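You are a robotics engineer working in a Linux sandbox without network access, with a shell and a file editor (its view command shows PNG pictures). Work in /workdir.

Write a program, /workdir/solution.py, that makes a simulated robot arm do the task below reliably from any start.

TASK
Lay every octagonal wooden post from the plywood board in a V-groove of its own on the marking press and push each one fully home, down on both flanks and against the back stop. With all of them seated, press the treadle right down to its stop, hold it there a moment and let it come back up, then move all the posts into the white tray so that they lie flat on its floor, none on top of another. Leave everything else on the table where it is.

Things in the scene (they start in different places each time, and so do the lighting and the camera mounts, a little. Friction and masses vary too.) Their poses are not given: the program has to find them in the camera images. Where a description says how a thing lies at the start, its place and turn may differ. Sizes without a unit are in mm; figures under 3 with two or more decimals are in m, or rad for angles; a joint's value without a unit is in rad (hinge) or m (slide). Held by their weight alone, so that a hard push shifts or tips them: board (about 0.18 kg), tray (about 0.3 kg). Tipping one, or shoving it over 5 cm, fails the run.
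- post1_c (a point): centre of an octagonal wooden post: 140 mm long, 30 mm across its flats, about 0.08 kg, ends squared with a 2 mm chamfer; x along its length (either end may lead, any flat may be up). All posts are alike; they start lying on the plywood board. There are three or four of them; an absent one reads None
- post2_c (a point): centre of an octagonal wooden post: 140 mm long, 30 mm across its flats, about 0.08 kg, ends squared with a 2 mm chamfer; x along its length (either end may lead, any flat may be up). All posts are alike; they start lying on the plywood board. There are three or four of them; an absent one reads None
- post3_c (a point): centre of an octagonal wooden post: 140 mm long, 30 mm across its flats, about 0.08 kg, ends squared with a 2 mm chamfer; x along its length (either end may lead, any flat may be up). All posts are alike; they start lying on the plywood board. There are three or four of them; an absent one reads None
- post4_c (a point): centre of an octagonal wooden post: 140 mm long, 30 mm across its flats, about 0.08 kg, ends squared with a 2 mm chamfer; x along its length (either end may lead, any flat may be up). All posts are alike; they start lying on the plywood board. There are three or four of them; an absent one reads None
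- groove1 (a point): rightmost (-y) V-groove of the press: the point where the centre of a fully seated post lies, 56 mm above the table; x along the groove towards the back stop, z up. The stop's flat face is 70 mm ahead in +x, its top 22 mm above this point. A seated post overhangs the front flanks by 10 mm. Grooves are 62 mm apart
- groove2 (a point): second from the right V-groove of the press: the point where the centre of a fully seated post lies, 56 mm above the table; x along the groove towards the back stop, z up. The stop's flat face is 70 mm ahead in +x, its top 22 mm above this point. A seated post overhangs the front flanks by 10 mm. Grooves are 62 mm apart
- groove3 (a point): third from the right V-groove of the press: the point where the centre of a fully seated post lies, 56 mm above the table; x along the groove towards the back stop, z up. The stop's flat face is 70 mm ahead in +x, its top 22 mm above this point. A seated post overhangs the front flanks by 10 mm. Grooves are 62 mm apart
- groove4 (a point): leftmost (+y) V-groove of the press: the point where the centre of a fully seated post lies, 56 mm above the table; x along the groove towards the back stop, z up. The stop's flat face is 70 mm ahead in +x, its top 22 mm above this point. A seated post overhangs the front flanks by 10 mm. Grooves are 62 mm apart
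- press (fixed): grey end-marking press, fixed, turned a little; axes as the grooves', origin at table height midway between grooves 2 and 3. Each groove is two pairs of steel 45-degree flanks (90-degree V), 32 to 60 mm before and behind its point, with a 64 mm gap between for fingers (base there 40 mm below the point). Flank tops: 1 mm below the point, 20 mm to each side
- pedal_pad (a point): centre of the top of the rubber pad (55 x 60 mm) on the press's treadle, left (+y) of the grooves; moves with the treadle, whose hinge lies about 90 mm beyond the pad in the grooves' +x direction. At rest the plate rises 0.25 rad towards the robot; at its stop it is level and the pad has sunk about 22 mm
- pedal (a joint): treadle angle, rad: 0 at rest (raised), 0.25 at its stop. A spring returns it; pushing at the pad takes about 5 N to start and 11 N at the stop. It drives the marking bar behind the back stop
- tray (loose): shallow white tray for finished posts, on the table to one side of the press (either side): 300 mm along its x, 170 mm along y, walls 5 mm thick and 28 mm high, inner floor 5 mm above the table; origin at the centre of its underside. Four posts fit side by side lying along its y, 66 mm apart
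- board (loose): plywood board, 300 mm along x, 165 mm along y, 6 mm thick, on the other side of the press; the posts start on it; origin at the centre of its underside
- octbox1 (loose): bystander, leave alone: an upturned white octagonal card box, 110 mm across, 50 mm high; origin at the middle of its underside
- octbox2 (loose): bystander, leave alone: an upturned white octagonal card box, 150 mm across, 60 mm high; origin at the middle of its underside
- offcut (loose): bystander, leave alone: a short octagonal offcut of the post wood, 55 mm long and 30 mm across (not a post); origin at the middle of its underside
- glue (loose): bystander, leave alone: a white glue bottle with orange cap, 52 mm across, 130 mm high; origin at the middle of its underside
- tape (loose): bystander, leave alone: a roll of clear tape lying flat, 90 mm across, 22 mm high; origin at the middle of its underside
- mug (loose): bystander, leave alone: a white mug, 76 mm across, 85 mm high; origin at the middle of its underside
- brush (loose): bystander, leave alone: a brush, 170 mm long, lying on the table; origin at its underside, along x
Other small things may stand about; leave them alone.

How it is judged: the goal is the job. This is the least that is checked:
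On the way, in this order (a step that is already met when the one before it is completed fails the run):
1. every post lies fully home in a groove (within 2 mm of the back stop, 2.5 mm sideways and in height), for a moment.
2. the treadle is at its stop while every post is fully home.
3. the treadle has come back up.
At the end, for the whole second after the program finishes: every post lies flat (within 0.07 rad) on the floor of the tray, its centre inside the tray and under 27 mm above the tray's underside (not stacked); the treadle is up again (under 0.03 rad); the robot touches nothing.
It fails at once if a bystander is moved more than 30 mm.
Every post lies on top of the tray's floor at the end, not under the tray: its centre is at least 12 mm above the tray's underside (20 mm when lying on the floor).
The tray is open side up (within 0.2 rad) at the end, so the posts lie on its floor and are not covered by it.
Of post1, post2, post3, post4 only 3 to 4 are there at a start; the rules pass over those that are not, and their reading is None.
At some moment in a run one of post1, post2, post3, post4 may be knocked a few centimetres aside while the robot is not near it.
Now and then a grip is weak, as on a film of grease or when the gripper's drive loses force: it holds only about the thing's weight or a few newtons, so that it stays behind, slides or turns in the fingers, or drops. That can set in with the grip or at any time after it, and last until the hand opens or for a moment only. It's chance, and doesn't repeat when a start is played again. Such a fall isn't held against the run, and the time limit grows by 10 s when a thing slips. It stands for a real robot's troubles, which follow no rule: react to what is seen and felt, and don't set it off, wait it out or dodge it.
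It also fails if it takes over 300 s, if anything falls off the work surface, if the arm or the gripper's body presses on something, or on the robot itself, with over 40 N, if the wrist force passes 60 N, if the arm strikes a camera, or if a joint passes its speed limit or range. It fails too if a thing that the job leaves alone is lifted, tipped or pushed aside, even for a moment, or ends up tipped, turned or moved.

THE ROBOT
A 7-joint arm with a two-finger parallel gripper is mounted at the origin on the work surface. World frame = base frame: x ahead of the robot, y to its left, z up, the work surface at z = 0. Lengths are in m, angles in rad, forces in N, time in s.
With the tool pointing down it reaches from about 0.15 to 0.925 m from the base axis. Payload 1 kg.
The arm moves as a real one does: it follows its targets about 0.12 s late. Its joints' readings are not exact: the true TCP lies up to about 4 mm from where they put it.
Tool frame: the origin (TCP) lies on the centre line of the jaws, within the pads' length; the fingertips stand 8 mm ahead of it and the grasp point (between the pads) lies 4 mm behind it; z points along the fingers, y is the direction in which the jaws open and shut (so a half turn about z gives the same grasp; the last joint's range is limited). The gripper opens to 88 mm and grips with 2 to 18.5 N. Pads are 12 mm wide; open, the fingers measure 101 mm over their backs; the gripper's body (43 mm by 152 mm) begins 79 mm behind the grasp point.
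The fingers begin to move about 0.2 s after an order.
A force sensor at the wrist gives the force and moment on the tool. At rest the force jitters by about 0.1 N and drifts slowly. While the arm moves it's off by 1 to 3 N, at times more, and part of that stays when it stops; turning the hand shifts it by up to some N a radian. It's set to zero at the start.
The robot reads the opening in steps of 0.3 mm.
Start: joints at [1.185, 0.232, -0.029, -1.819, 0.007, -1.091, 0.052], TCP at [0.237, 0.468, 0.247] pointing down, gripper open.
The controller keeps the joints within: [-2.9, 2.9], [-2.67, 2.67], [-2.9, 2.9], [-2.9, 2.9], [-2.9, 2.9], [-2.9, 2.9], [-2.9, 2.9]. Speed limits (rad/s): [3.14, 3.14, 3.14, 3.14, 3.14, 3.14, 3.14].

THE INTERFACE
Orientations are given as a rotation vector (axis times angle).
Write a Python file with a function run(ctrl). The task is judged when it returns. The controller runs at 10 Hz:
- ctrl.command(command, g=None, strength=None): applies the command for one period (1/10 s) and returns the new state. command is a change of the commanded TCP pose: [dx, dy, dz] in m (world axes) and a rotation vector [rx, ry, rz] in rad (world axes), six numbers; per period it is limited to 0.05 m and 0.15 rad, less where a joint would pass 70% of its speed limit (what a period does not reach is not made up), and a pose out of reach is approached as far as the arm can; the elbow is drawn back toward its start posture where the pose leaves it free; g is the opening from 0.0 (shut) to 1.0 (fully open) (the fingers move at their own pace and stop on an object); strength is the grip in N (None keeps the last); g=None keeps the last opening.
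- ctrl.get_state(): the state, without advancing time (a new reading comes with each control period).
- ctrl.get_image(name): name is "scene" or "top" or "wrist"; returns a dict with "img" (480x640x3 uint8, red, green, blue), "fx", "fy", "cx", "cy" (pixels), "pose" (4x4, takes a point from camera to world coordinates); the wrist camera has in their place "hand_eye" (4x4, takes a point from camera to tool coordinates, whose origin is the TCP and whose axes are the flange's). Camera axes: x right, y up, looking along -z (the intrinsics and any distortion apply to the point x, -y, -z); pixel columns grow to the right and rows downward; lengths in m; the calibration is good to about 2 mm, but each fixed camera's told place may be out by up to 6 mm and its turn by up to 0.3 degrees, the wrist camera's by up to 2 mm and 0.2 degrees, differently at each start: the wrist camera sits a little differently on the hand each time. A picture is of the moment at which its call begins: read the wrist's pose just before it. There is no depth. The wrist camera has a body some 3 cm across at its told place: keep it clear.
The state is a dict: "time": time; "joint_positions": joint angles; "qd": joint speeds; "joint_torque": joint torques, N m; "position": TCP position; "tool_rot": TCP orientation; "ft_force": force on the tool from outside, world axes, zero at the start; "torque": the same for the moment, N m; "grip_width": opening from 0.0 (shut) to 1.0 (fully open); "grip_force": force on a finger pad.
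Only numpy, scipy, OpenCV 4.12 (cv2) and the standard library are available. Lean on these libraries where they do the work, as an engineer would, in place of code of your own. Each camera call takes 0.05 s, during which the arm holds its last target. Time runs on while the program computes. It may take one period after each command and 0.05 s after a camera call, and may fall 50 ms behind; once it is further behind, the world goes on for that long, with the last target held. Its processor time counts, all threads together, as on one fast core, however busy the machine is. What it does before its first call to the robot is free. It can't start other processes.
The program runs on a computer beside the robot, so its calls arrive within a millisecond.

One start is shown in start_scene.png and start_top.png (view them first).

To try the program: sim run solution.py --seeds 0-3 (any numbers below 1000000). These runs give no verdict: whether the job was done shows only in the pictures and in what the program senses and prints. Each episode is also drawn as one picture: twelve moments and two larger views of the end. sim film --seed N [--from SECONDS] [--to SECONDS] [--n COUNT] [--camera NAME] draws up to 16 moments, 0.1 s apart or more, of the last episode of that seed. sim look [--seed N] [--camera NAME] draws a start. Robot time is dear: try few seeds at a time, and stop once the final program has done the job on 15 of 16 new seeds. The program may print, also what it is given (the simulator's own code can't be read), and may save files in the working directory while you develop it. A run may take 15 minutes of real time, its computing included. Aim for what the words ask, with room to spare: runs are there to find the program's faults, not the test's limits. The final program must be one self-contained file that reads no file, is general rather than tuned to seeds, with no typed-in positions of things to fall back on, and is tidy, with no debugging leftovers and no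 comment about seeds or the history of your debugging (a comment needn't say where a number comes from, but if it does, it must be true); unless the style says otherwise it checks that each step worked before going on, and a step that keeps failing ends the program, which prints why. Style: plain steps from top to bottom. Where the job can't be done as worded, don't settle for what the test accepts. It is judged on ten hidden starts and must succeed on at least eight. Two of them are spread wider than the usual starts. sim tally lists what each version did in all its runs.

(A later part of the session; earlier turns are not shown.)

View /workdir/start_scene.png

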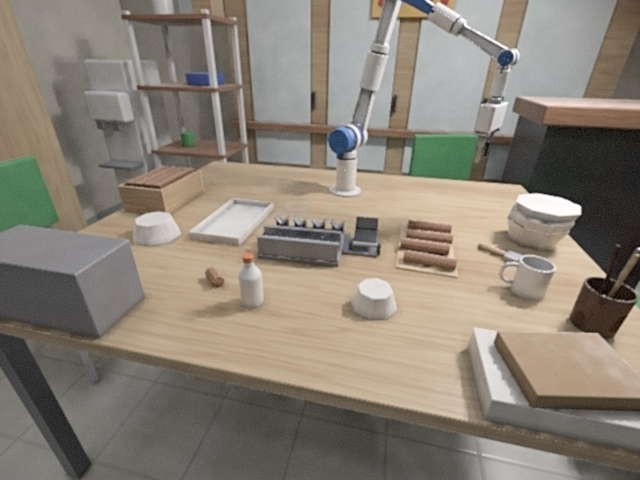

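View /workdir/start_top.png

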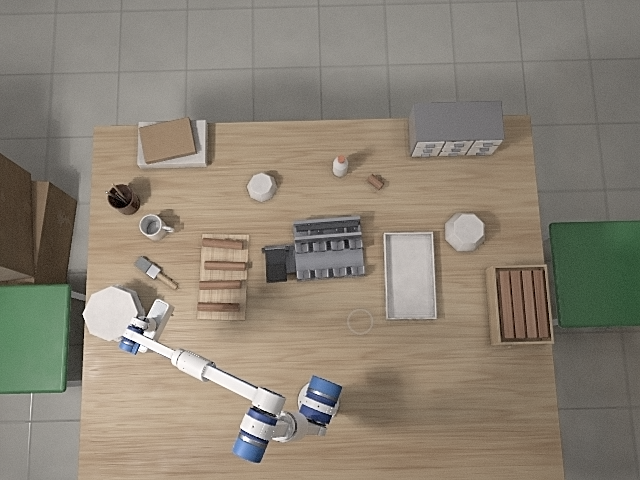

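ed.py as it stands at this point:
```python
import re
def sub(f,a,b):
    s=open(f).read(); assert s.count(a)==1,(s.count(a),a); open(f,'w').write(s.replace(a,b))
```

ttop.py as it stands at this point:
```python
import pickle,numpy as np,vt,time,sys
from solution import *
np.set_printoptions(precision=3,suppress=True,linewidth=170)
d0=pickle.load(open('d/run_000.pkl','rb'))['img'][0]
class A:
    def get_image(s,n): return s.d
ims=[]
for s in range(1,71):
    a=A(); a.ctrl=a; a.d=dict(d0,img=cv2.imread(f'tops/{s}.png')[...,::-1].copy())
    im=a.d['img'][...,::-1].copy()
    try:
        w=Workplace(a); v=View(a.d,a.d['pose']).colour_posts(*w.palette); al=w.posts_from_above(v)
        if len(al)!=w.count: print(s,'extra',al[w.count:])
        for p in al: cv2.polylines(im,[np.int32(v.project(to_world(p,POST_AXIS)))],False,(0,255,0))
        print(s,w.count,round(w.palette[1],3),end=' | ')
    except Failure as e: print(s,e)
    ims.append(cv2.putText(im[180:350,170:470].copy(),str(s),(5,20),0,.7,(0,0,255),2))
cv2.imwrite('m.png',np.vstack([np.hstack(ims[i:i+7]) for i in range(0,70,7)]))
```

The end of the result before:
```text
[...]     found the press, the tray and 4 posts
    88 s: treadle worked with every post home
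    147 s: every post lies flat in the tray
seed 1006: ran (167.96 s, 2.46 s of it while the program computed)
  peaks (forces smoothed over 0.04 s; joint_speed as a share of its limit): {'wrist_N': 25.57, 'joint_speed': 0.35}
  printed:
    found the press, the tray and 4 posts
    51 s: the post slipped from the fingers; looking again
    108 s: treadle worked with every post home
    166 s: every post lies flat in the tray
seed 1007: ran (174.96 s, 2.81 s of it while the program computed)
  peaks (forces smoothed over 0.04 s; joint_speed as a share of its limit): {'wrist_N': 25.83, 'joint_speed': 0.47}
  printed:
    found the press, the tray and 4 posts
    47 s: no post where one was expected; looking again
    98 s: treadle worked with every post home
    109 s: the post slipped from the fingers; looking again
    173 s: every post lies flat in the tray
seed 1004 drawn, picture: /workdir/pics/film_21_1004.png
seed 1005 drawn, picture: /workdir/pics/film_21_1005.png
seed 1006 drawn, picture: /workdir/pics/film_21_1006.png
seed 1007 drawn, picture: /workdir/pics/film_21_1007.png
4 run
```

```bash
cd /workdir; cat > cmp.py <<'E'
import sys,glob,subprocess,cv2,numpy as np,os
rows=[]
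for s in sys.argv[1:]:
    if not os.path.exists(f'tops/{s}.png'):
        f=subprocess.run(['sim','look','--seed',s,'--camera','top'],capture_output=True,text=True).stdout.split('picture: ')[1].strip(); os.rename(f,f'tops/{s}.png')
    F=cv2.imread(max(glob.glob(f'pics/film_*_{s}.png'),key=os.path.getmtime)); w,t=F[675:,:600],F[675:,600:]
    a=cv2.resize(cv2.imread(f'tops/{s}.png'),(600,450),interpolation=cv2.INTER_AREA)
    d=np.clip(cv2.absdiff(cv2.GaussianBlur(a,(0,0),.8),cv2.GaussianBlur(t,(0,0),.8)).astype(int)*4,0,255).astype(np.uint8)
    rows.append(np.hstack([cv2.putText(w[:250].copy(),s,(5,60),0,1,(0,0,255),2),t[90:340,60:540],d[90:340,60:540]]))
cv2.imwrite('m.png',np.vstack(rows))
E
python3 cmp.py $(seq 1000 1007)
```

View /workdir/m.png

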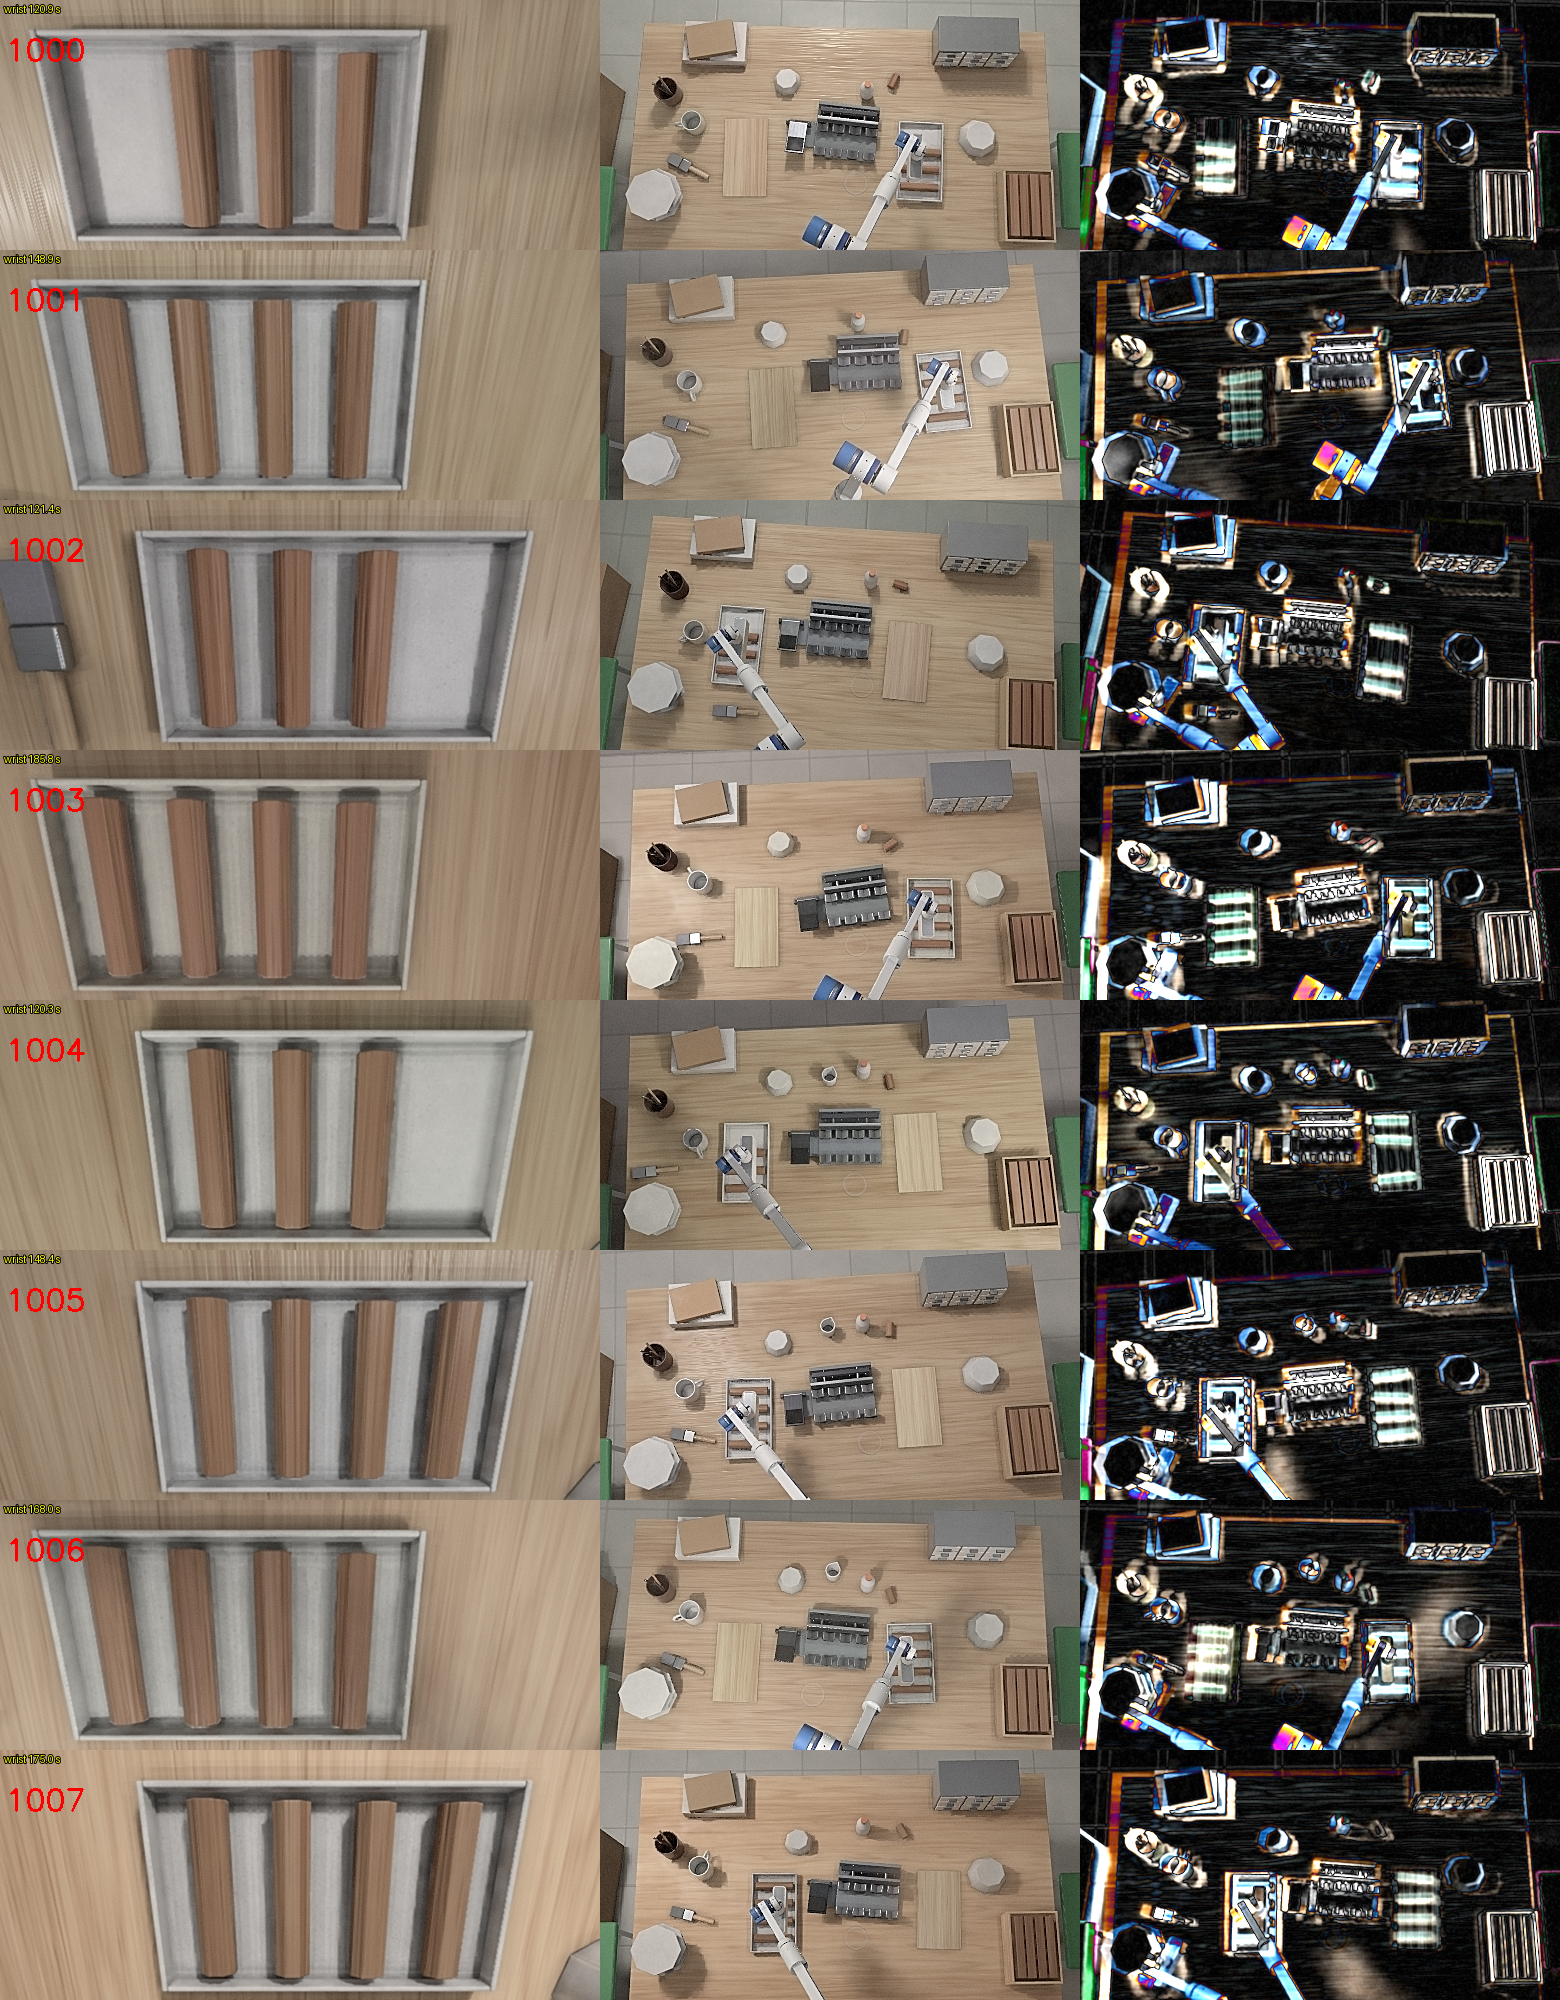

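```bash
cd /workdir; sim run solution.py --seeds 1008-1011; sim run solution.py --seeds 1012-1015; python3 - <<'E'
from ed import sub
sub('cmp.py',"    d=np.clip(","""    sf=cv2.SIFT_create(); a=cv2.imread(f'tops/{s}.png'); k1,d1=sf.detectAndCompute(a,None); k2,d2=sf.detectAndCompute(t,None)
    m=[x for x,y in cv2.BFMatcher().knnMatch(d1,d2,k=2) if x.distance<.7*y.distance]
    M,_=cv2.estimateAffine2D(np.float32([k1[x.queryIdx].pt for x in m]),np.float32([k2[x.trainIdx].pt for x in m]),ransacReprojThreshold=1); a=cv2.warpAffine(a,M,(600,450))
    d=np.clip(""")
E
python3 cmp.py $(seq 1000 1007); python3 -c "
import cv2,numpy as np
m=cv2.imread('m.png')[:,1080:]; cv2.imwrite('m1.png',np.hstack([m[:500],m[500:1000],m[1000:1500],m[1500:]]))"; python3 cmp.py $(seq 1008 1015)
```

View /workdir/m1.png

View /workdir/m.png

```text
seed 1008: ran (122.87 s, 2.12 s of it while the program computed)
  peaks (forces smoothed over 0.04 s; joint_speed as a share of its limit): {'wrist_N': 26.14, 'joint_speed': 0.29}
  printed:
    found the press, the tray and 3 posts
    76 s: treadle worked with every post home
    121 s: every post lies flat in the tray
seed 1009: ran (161.56 s, 2.26 s of it while the program computed)
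  peaks (forces smoothed over 0.04 s; joint_speed as a share of its limit): {'wrist_N': 25.77, 'joint_speed': 0.3}
  printed:
    found the press, the tray and 4 posts
    101 s: treadle worked with every post home
    160 s: every post lies flat in the tray
seed 1010: ran (154.53 s, 1.68 s of it while the program computed)
  peaks (forces smoothed over 0.04 s; joint_speed as a share of its limit): {'wrist_N': 24.98, 'joint_speed': 0.3}
  printed:
    found the press, the tray and 4 posts
    94 s: treadle worked with every post home
    153 s: every post lies flat in the tray
seed 1011: ran (149.93 s, 2.18 s of it while the program computed)
  peaks (forces smoothed over 0.04 s; joint_speed as a share of its limit): {'wrist_N': 26.12, 'joint_speed': 0.32}
  printed:
    found the press, the tray and 4 posts
    88 s: treadle worked with every post home
    148 s: every post lies flat in the tray
seed 1008 drawn, picture: /workdir/pics/film_25_1008.png
seed 1009 drawn, picture: /workdir/pics/film_25_1009.png
seed 1010 drawn, picture: /workdir/pics/film_25_1010.png
seed 1011 drawn, picture: /workdir/pics/film_25_1011.png
4 run
seed 1012: ran (155.18 s, 1.83 s of it while the program computed)
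  peaks (forces smoothed over 0.04 s; joint_speed as a share of its limit): {'wrist_N': 25.36, 'joint_speed': 0.3}
  printed:
    found the press, the tray and 4 posts
    96 s: treadle worked with every post home
    154 s: every post lies flat in the tray
seed 1013: ran (150.1 s, 1.65 s of it while the program computed)
  peaks (forces smoothed over 0.04 s; joint_speed as a share of its limit): {'wrist_N': 25.09, 'joint_speed': 0.33}
  printed:
    found the press, the tray and 4 posts
    90 s: treadle worked with every post home
    149 s: every post lies flat in the tray
seed 1014: ran (151.46 s, 1.91 s of it while the program computed)
  peaks (forces smoothed over 0.04 s; joint_speed as a share of its limit): {'wrist_N': 26.11, 'joint_speed': 0.31}
  printed:
    found the press, the tray and 4 posts
    92 s: treadle worked with every post home
    150 s: every post lies flat in the tray
seed 1015: ran (151.56 s, 2.41 s of it while the program computed)
  peaks (forces smoothed over 0.04 s; joint_speed as a share of its limit): {'wrist_N': 25.85, 'joint_speed': 0.34}
  printed:
    found the press, the tray and 4 posts
    92 s: treadle worked with every post home
    150 s: every post lies flat in the tray
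seed 1012 drawn, picture: /workdir/pics/film_29_1012.png
seed 1013 drawn, picture: /workdir/pics/film_29_1013.png
seed 1014 drawn, picture: /workdir/pics/film_29_1014.png
seed 1015 drawn, picture: /workdir/pics/film_29_1015.png
4 run
```

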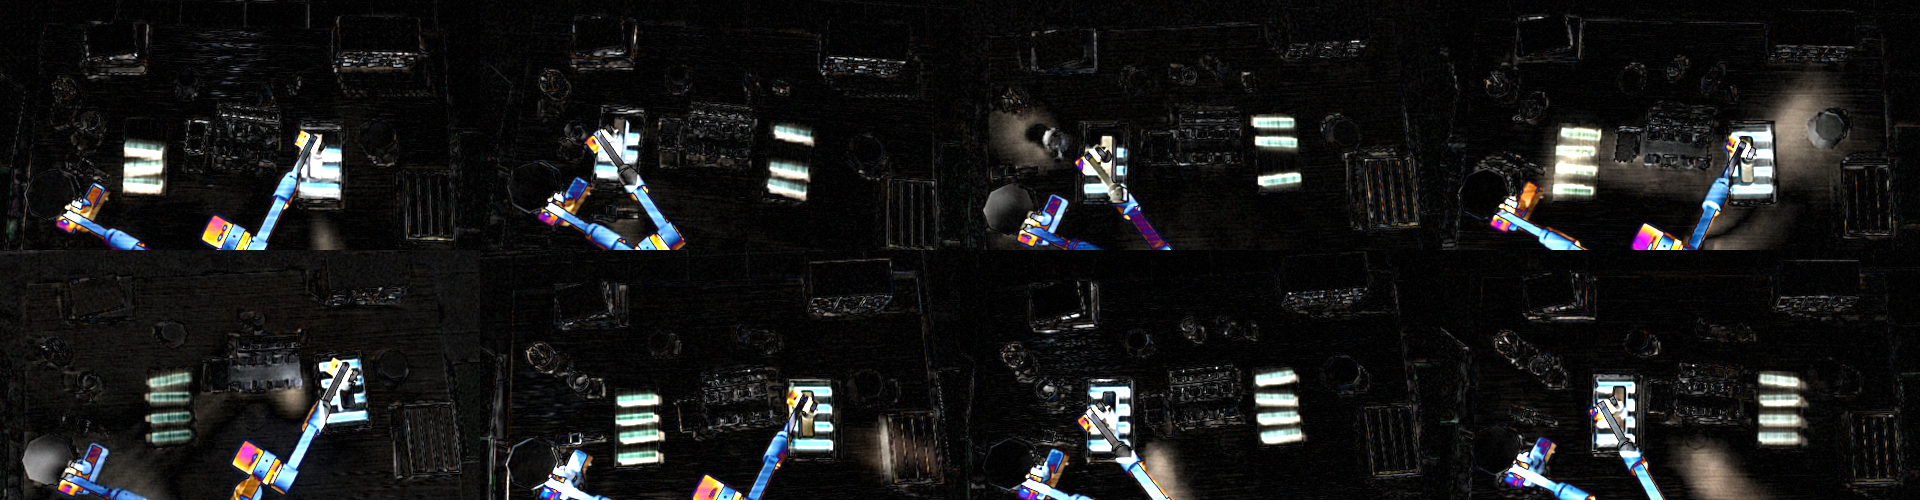

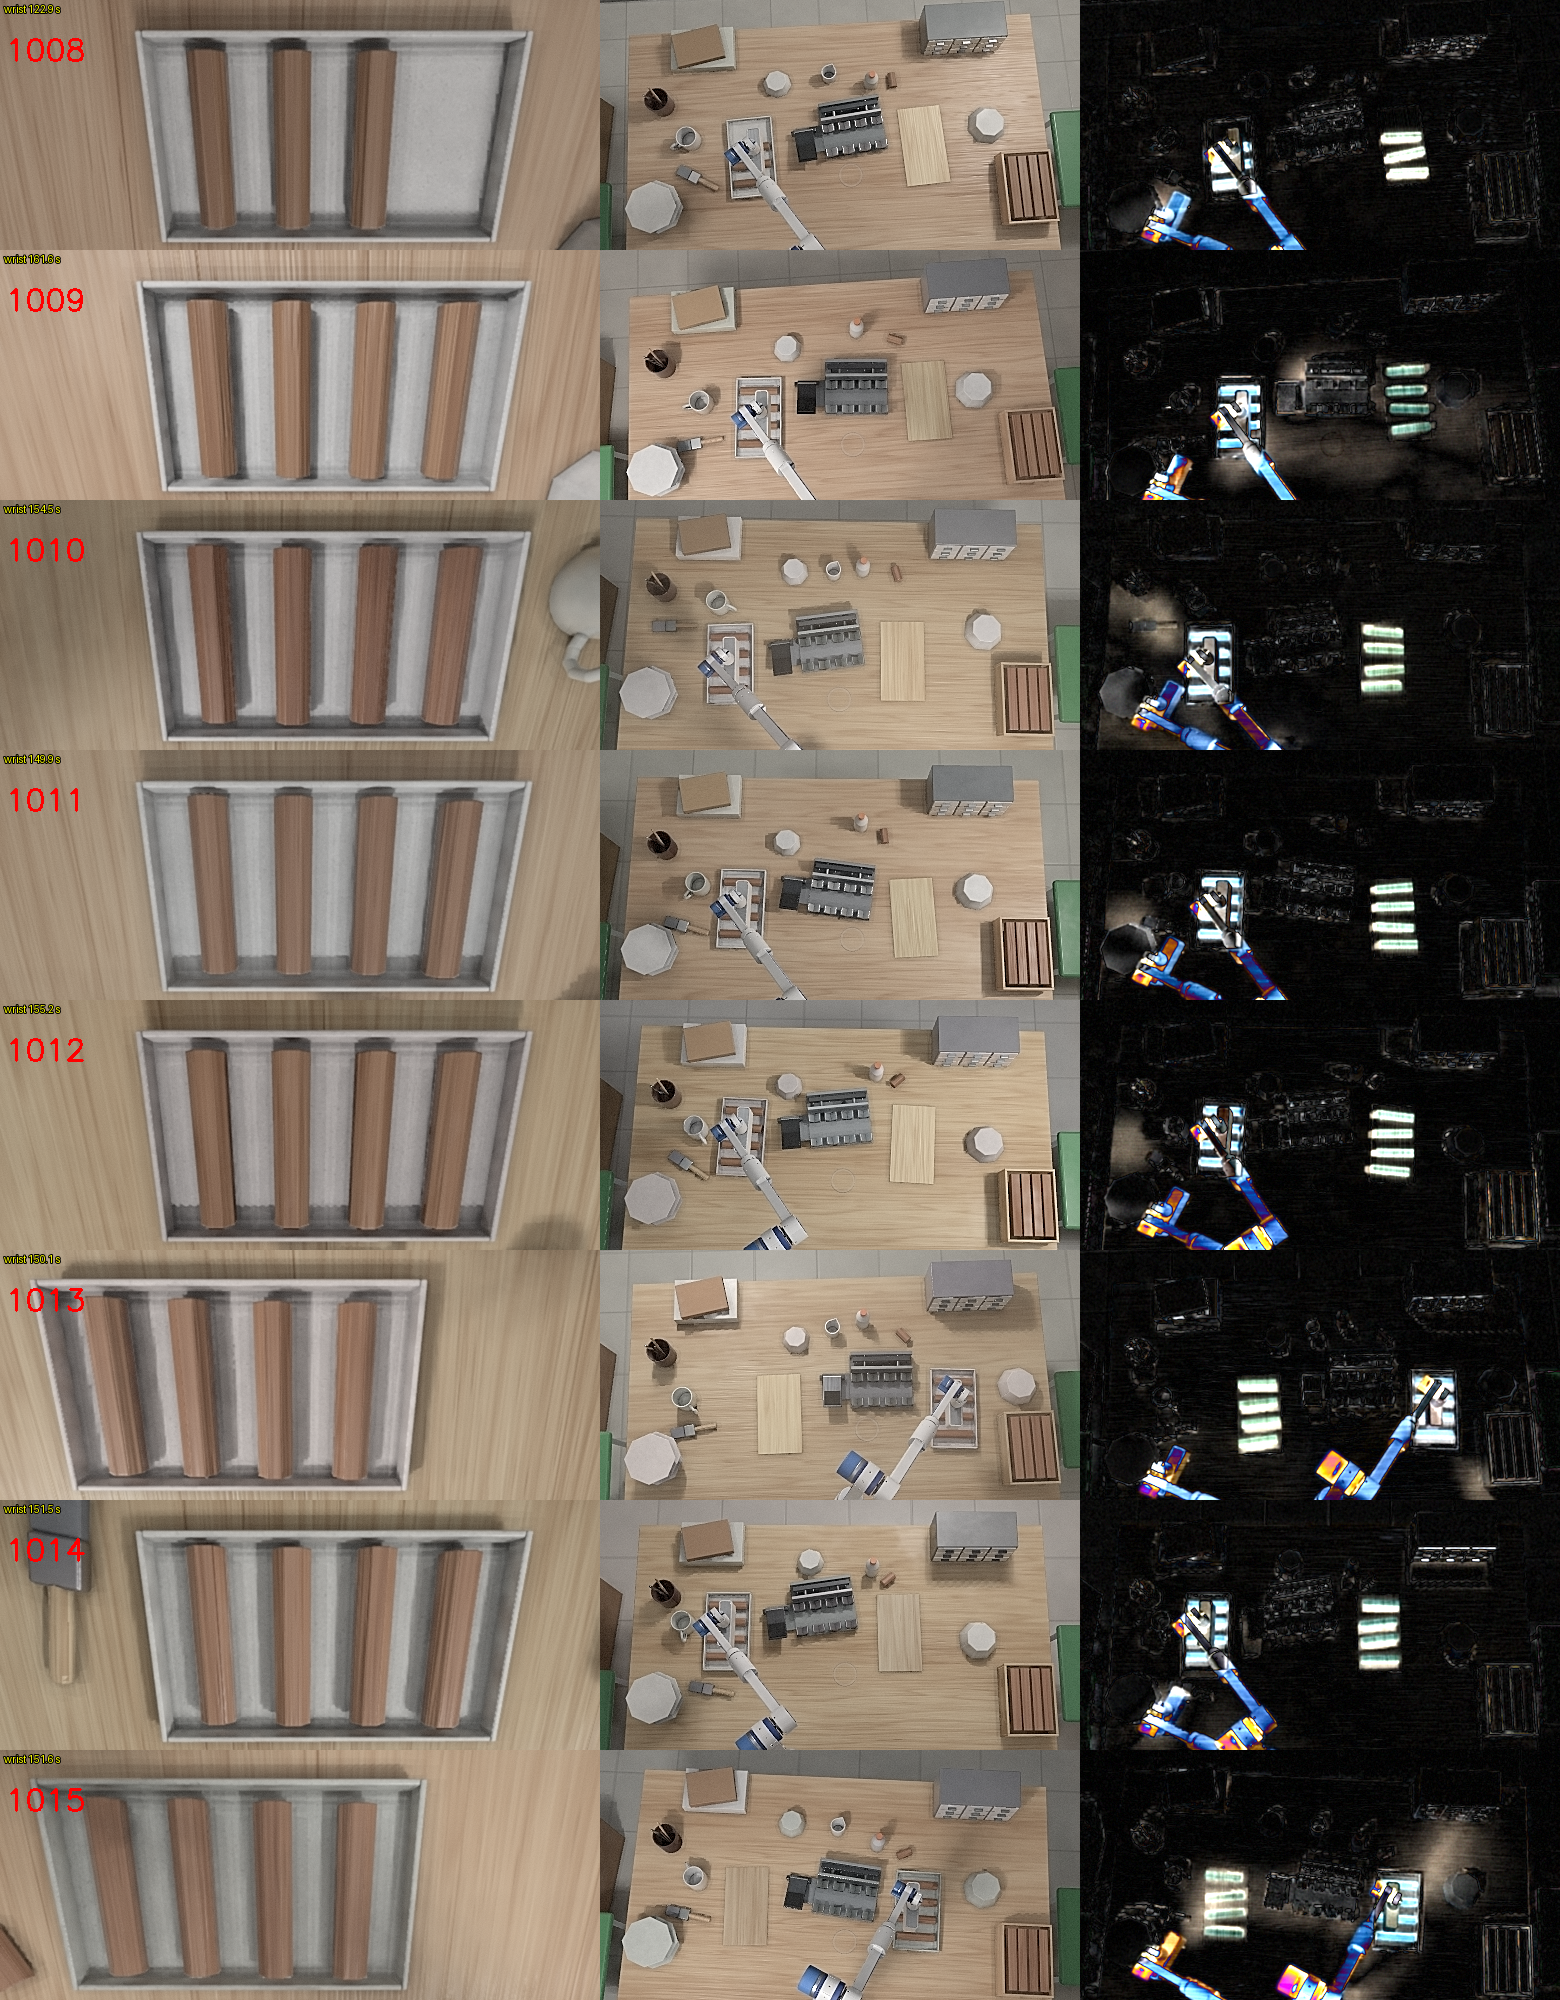

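```bash
cd /workdir; f=$(sim film --seed 1009 --from 56 --to 101 --n 16 --camera wrist | grep -o '/workdir.*png'); cp $f m.png; sim tally solution.py; md5sum solution.py; grep -niE 'seed|debug|open\(|pickle' solution.py; wc -l solution.py
```

View /workdir/m.png

```text
version 1, ex0.py: 1 runs, on seeds 1; peak wrist force 0 N, highest fall 0 mm, largest shift of a thing to be left alone 0 mm
version 2, ex1.py: 2 runs, on seeds 1,7; peak wrist force 1 N, highest fall 0 mm, largest shift of a thing to be left alone 0 mm
version 3, dev.py: 1 runs, on seeds 1; peak wrist force 25 N, highest fall 0 mm, largest shift of a thing to be left alone 0 mm
version 4, dev.py: 2 runs, on seeds 6-7; peak wrist force 27 N, highest fall 0 mm, largest shift of a thing to be left alone 0 mm
version 5, dev.py: 2 runs, on seeds 6,56; peak wrist force 27 N, highest fall 0 mm, largest shift of a thing to be left alone 0 mm
version 6, devdrop.py: 2 runs, on seeds 13,20; peak wrist force 26 N, highest fall 36 mm, largest shift of a thing to be left alone 5 mm
version 7, devdrop.py: 1 runs, on seeds 13; peak wrist force 25 N, highest fall 33 mm, largest shift of a thing to be left alone 6 mm
version 8, devtouch.py: 1 runs, on seeds 35; peak wrist force 25 N, highest fall 4 mm, largest shift of a thing to be left alone 0 mm
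version 9, devtouch.py: 1 runs, on seeds 7; peak wrist force 26 N, highest fall 0 mm, largest shift of a thing to be left alone 0 mm
version 10, solution.py as it stands: 16 runs, on seeds 1000-1015; peak wrist force 27 N, highest fall 0 mm, largest shift of a thing to be left alone 0 mm
5aca9bc97f9229bd96640b3d826d143c  solution.py
874 solution.py
```

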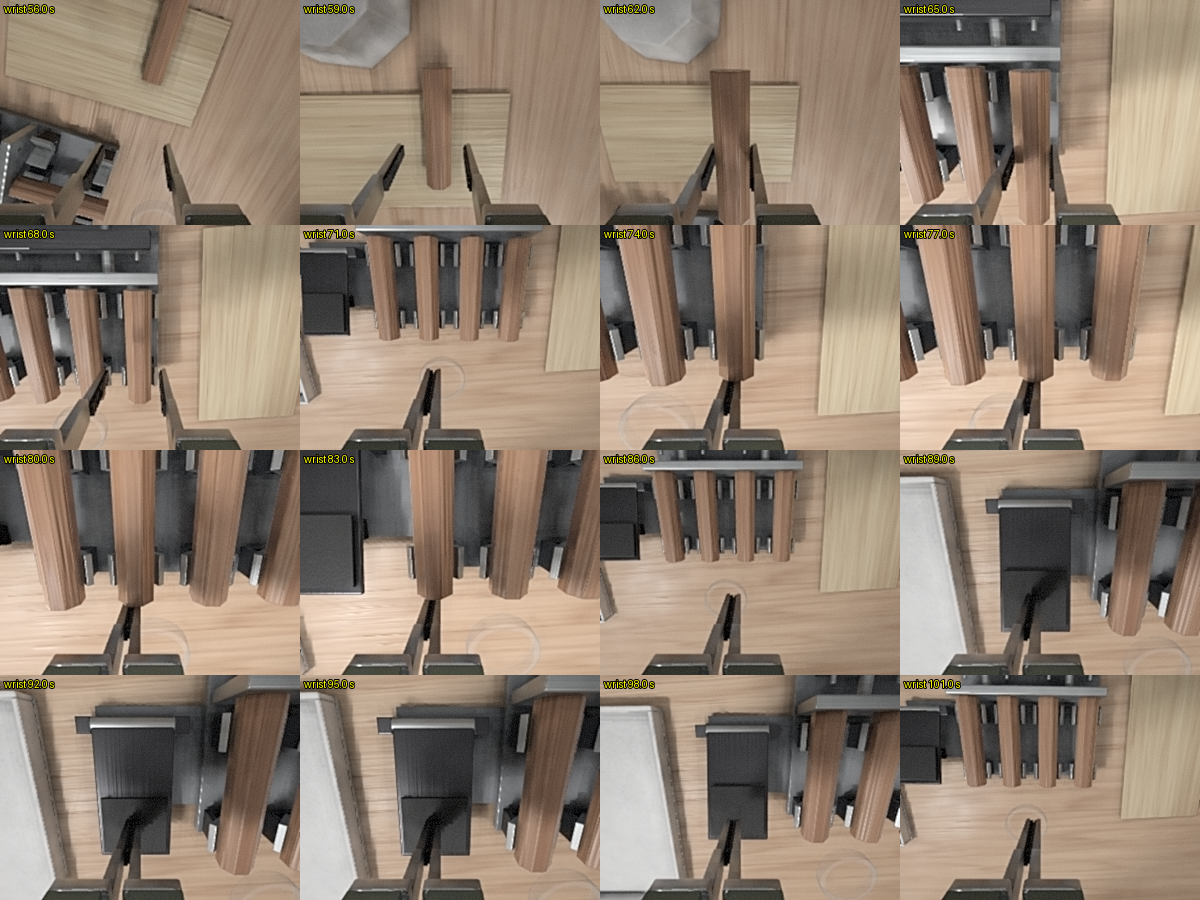

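```bash
cd /workdir; f=$(sim film --seed 13 --from 39.2 --to 53 --n 16 --camera wrist | grep -o '/workdir.*png'); cp $f m.png; python3 - <<'E'
import pickle,cv2,numpy as np,vt
L=pickle.load(open('d/run_762.pkl','rb')); ims=[]
for d in L['img']:
    t=d['s']['time']
    if d['name']=='top' or (d['name']=='wrist' and abs(d['s']['position'][2]-.22)<.01 and t<62):
        im=vt.rect(d,(.33,0,0),.015,(-.11,.11),(-.13,.17),.0008,0.05); cv2.putText(im,'%s %.0f'%(d['name'],t),(5,265),0,.6,(255,0,0),2); ims.append(im)
ims=ims[:12]+[ims[0]*0]*(12-len(ims[:12]))
cv2.imwrite('m1.png',np.vstack([np.hstack(ims[i:i+4]) for i in (0,4,8)]))
E
```

View /workdir/m.png

View /workdir/m1.png

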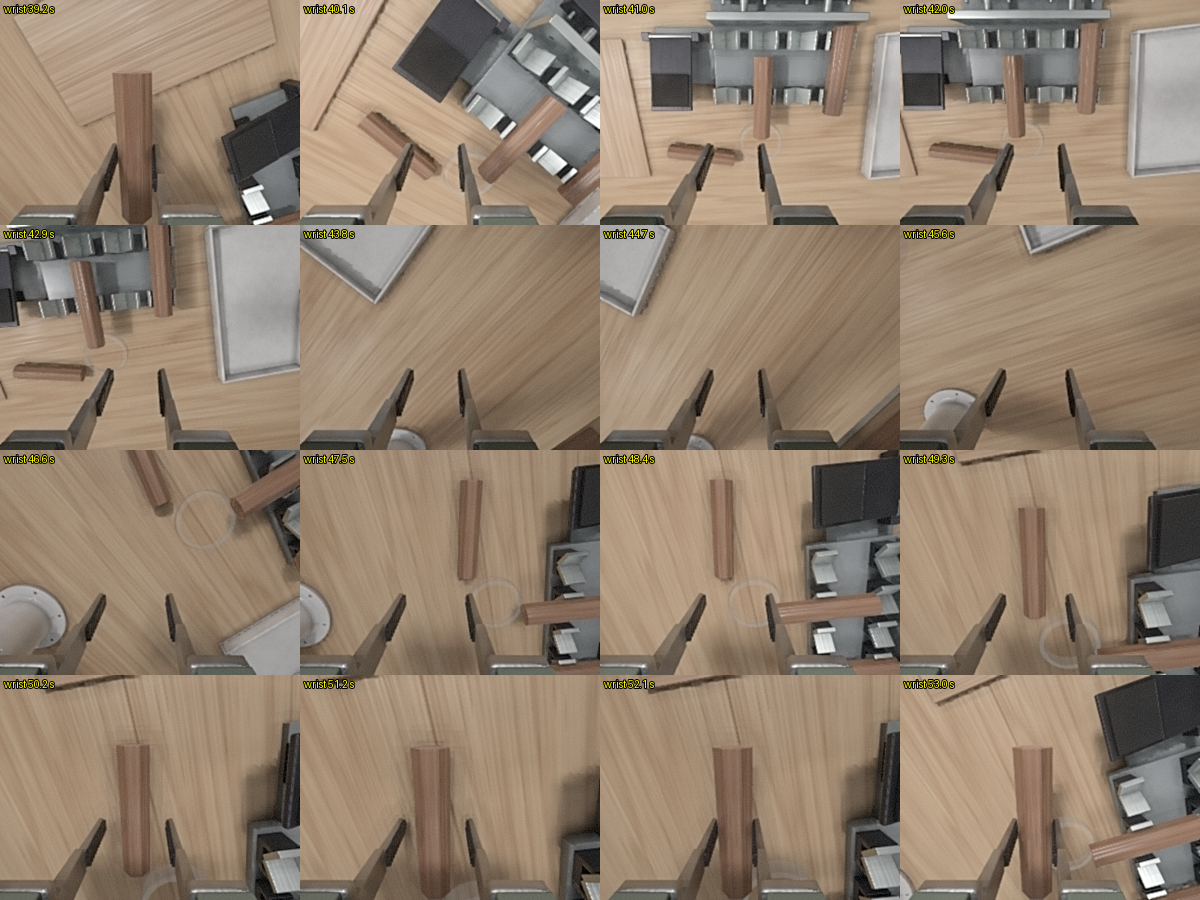

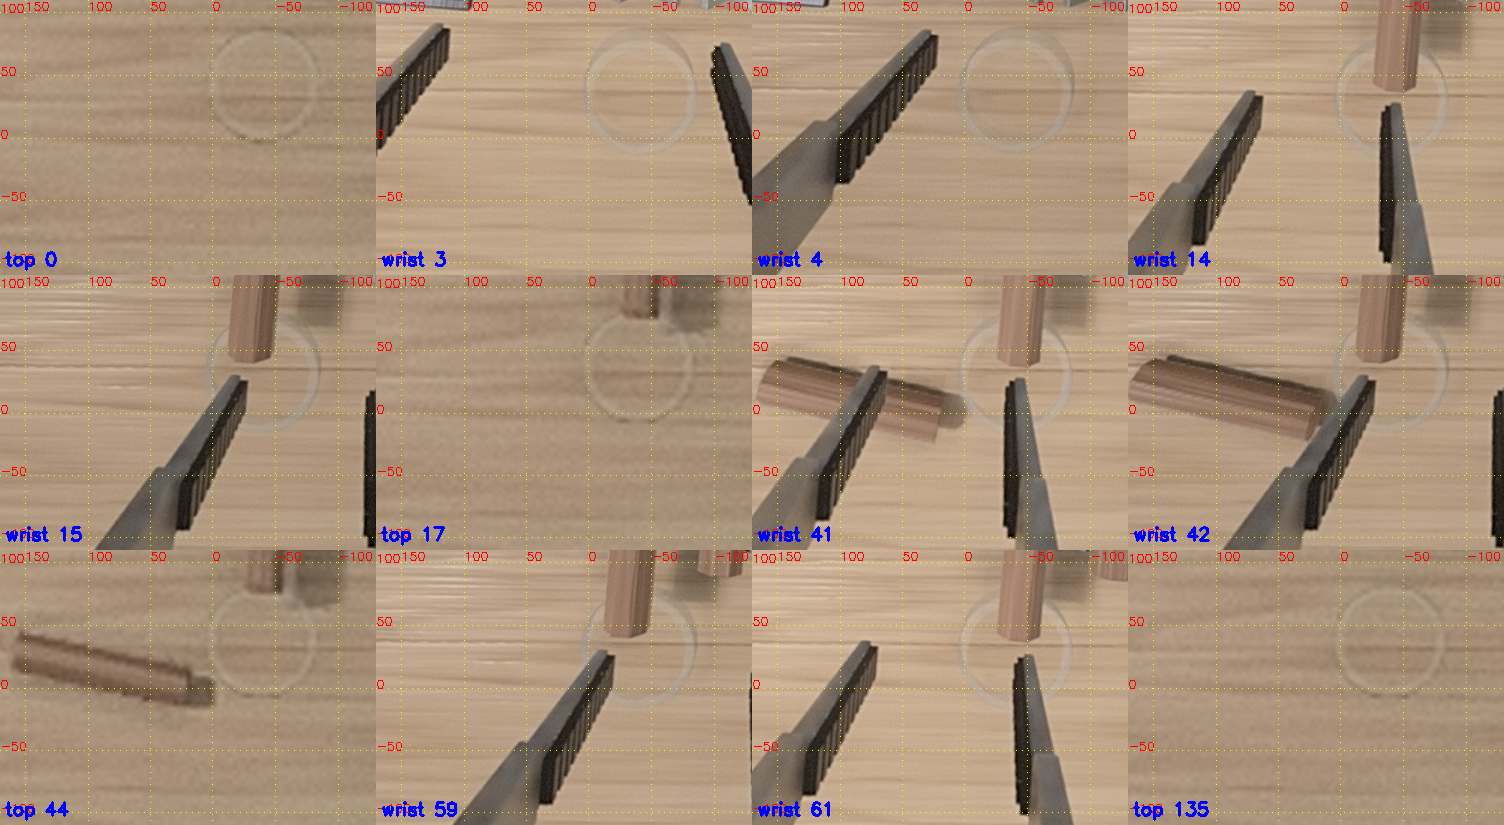

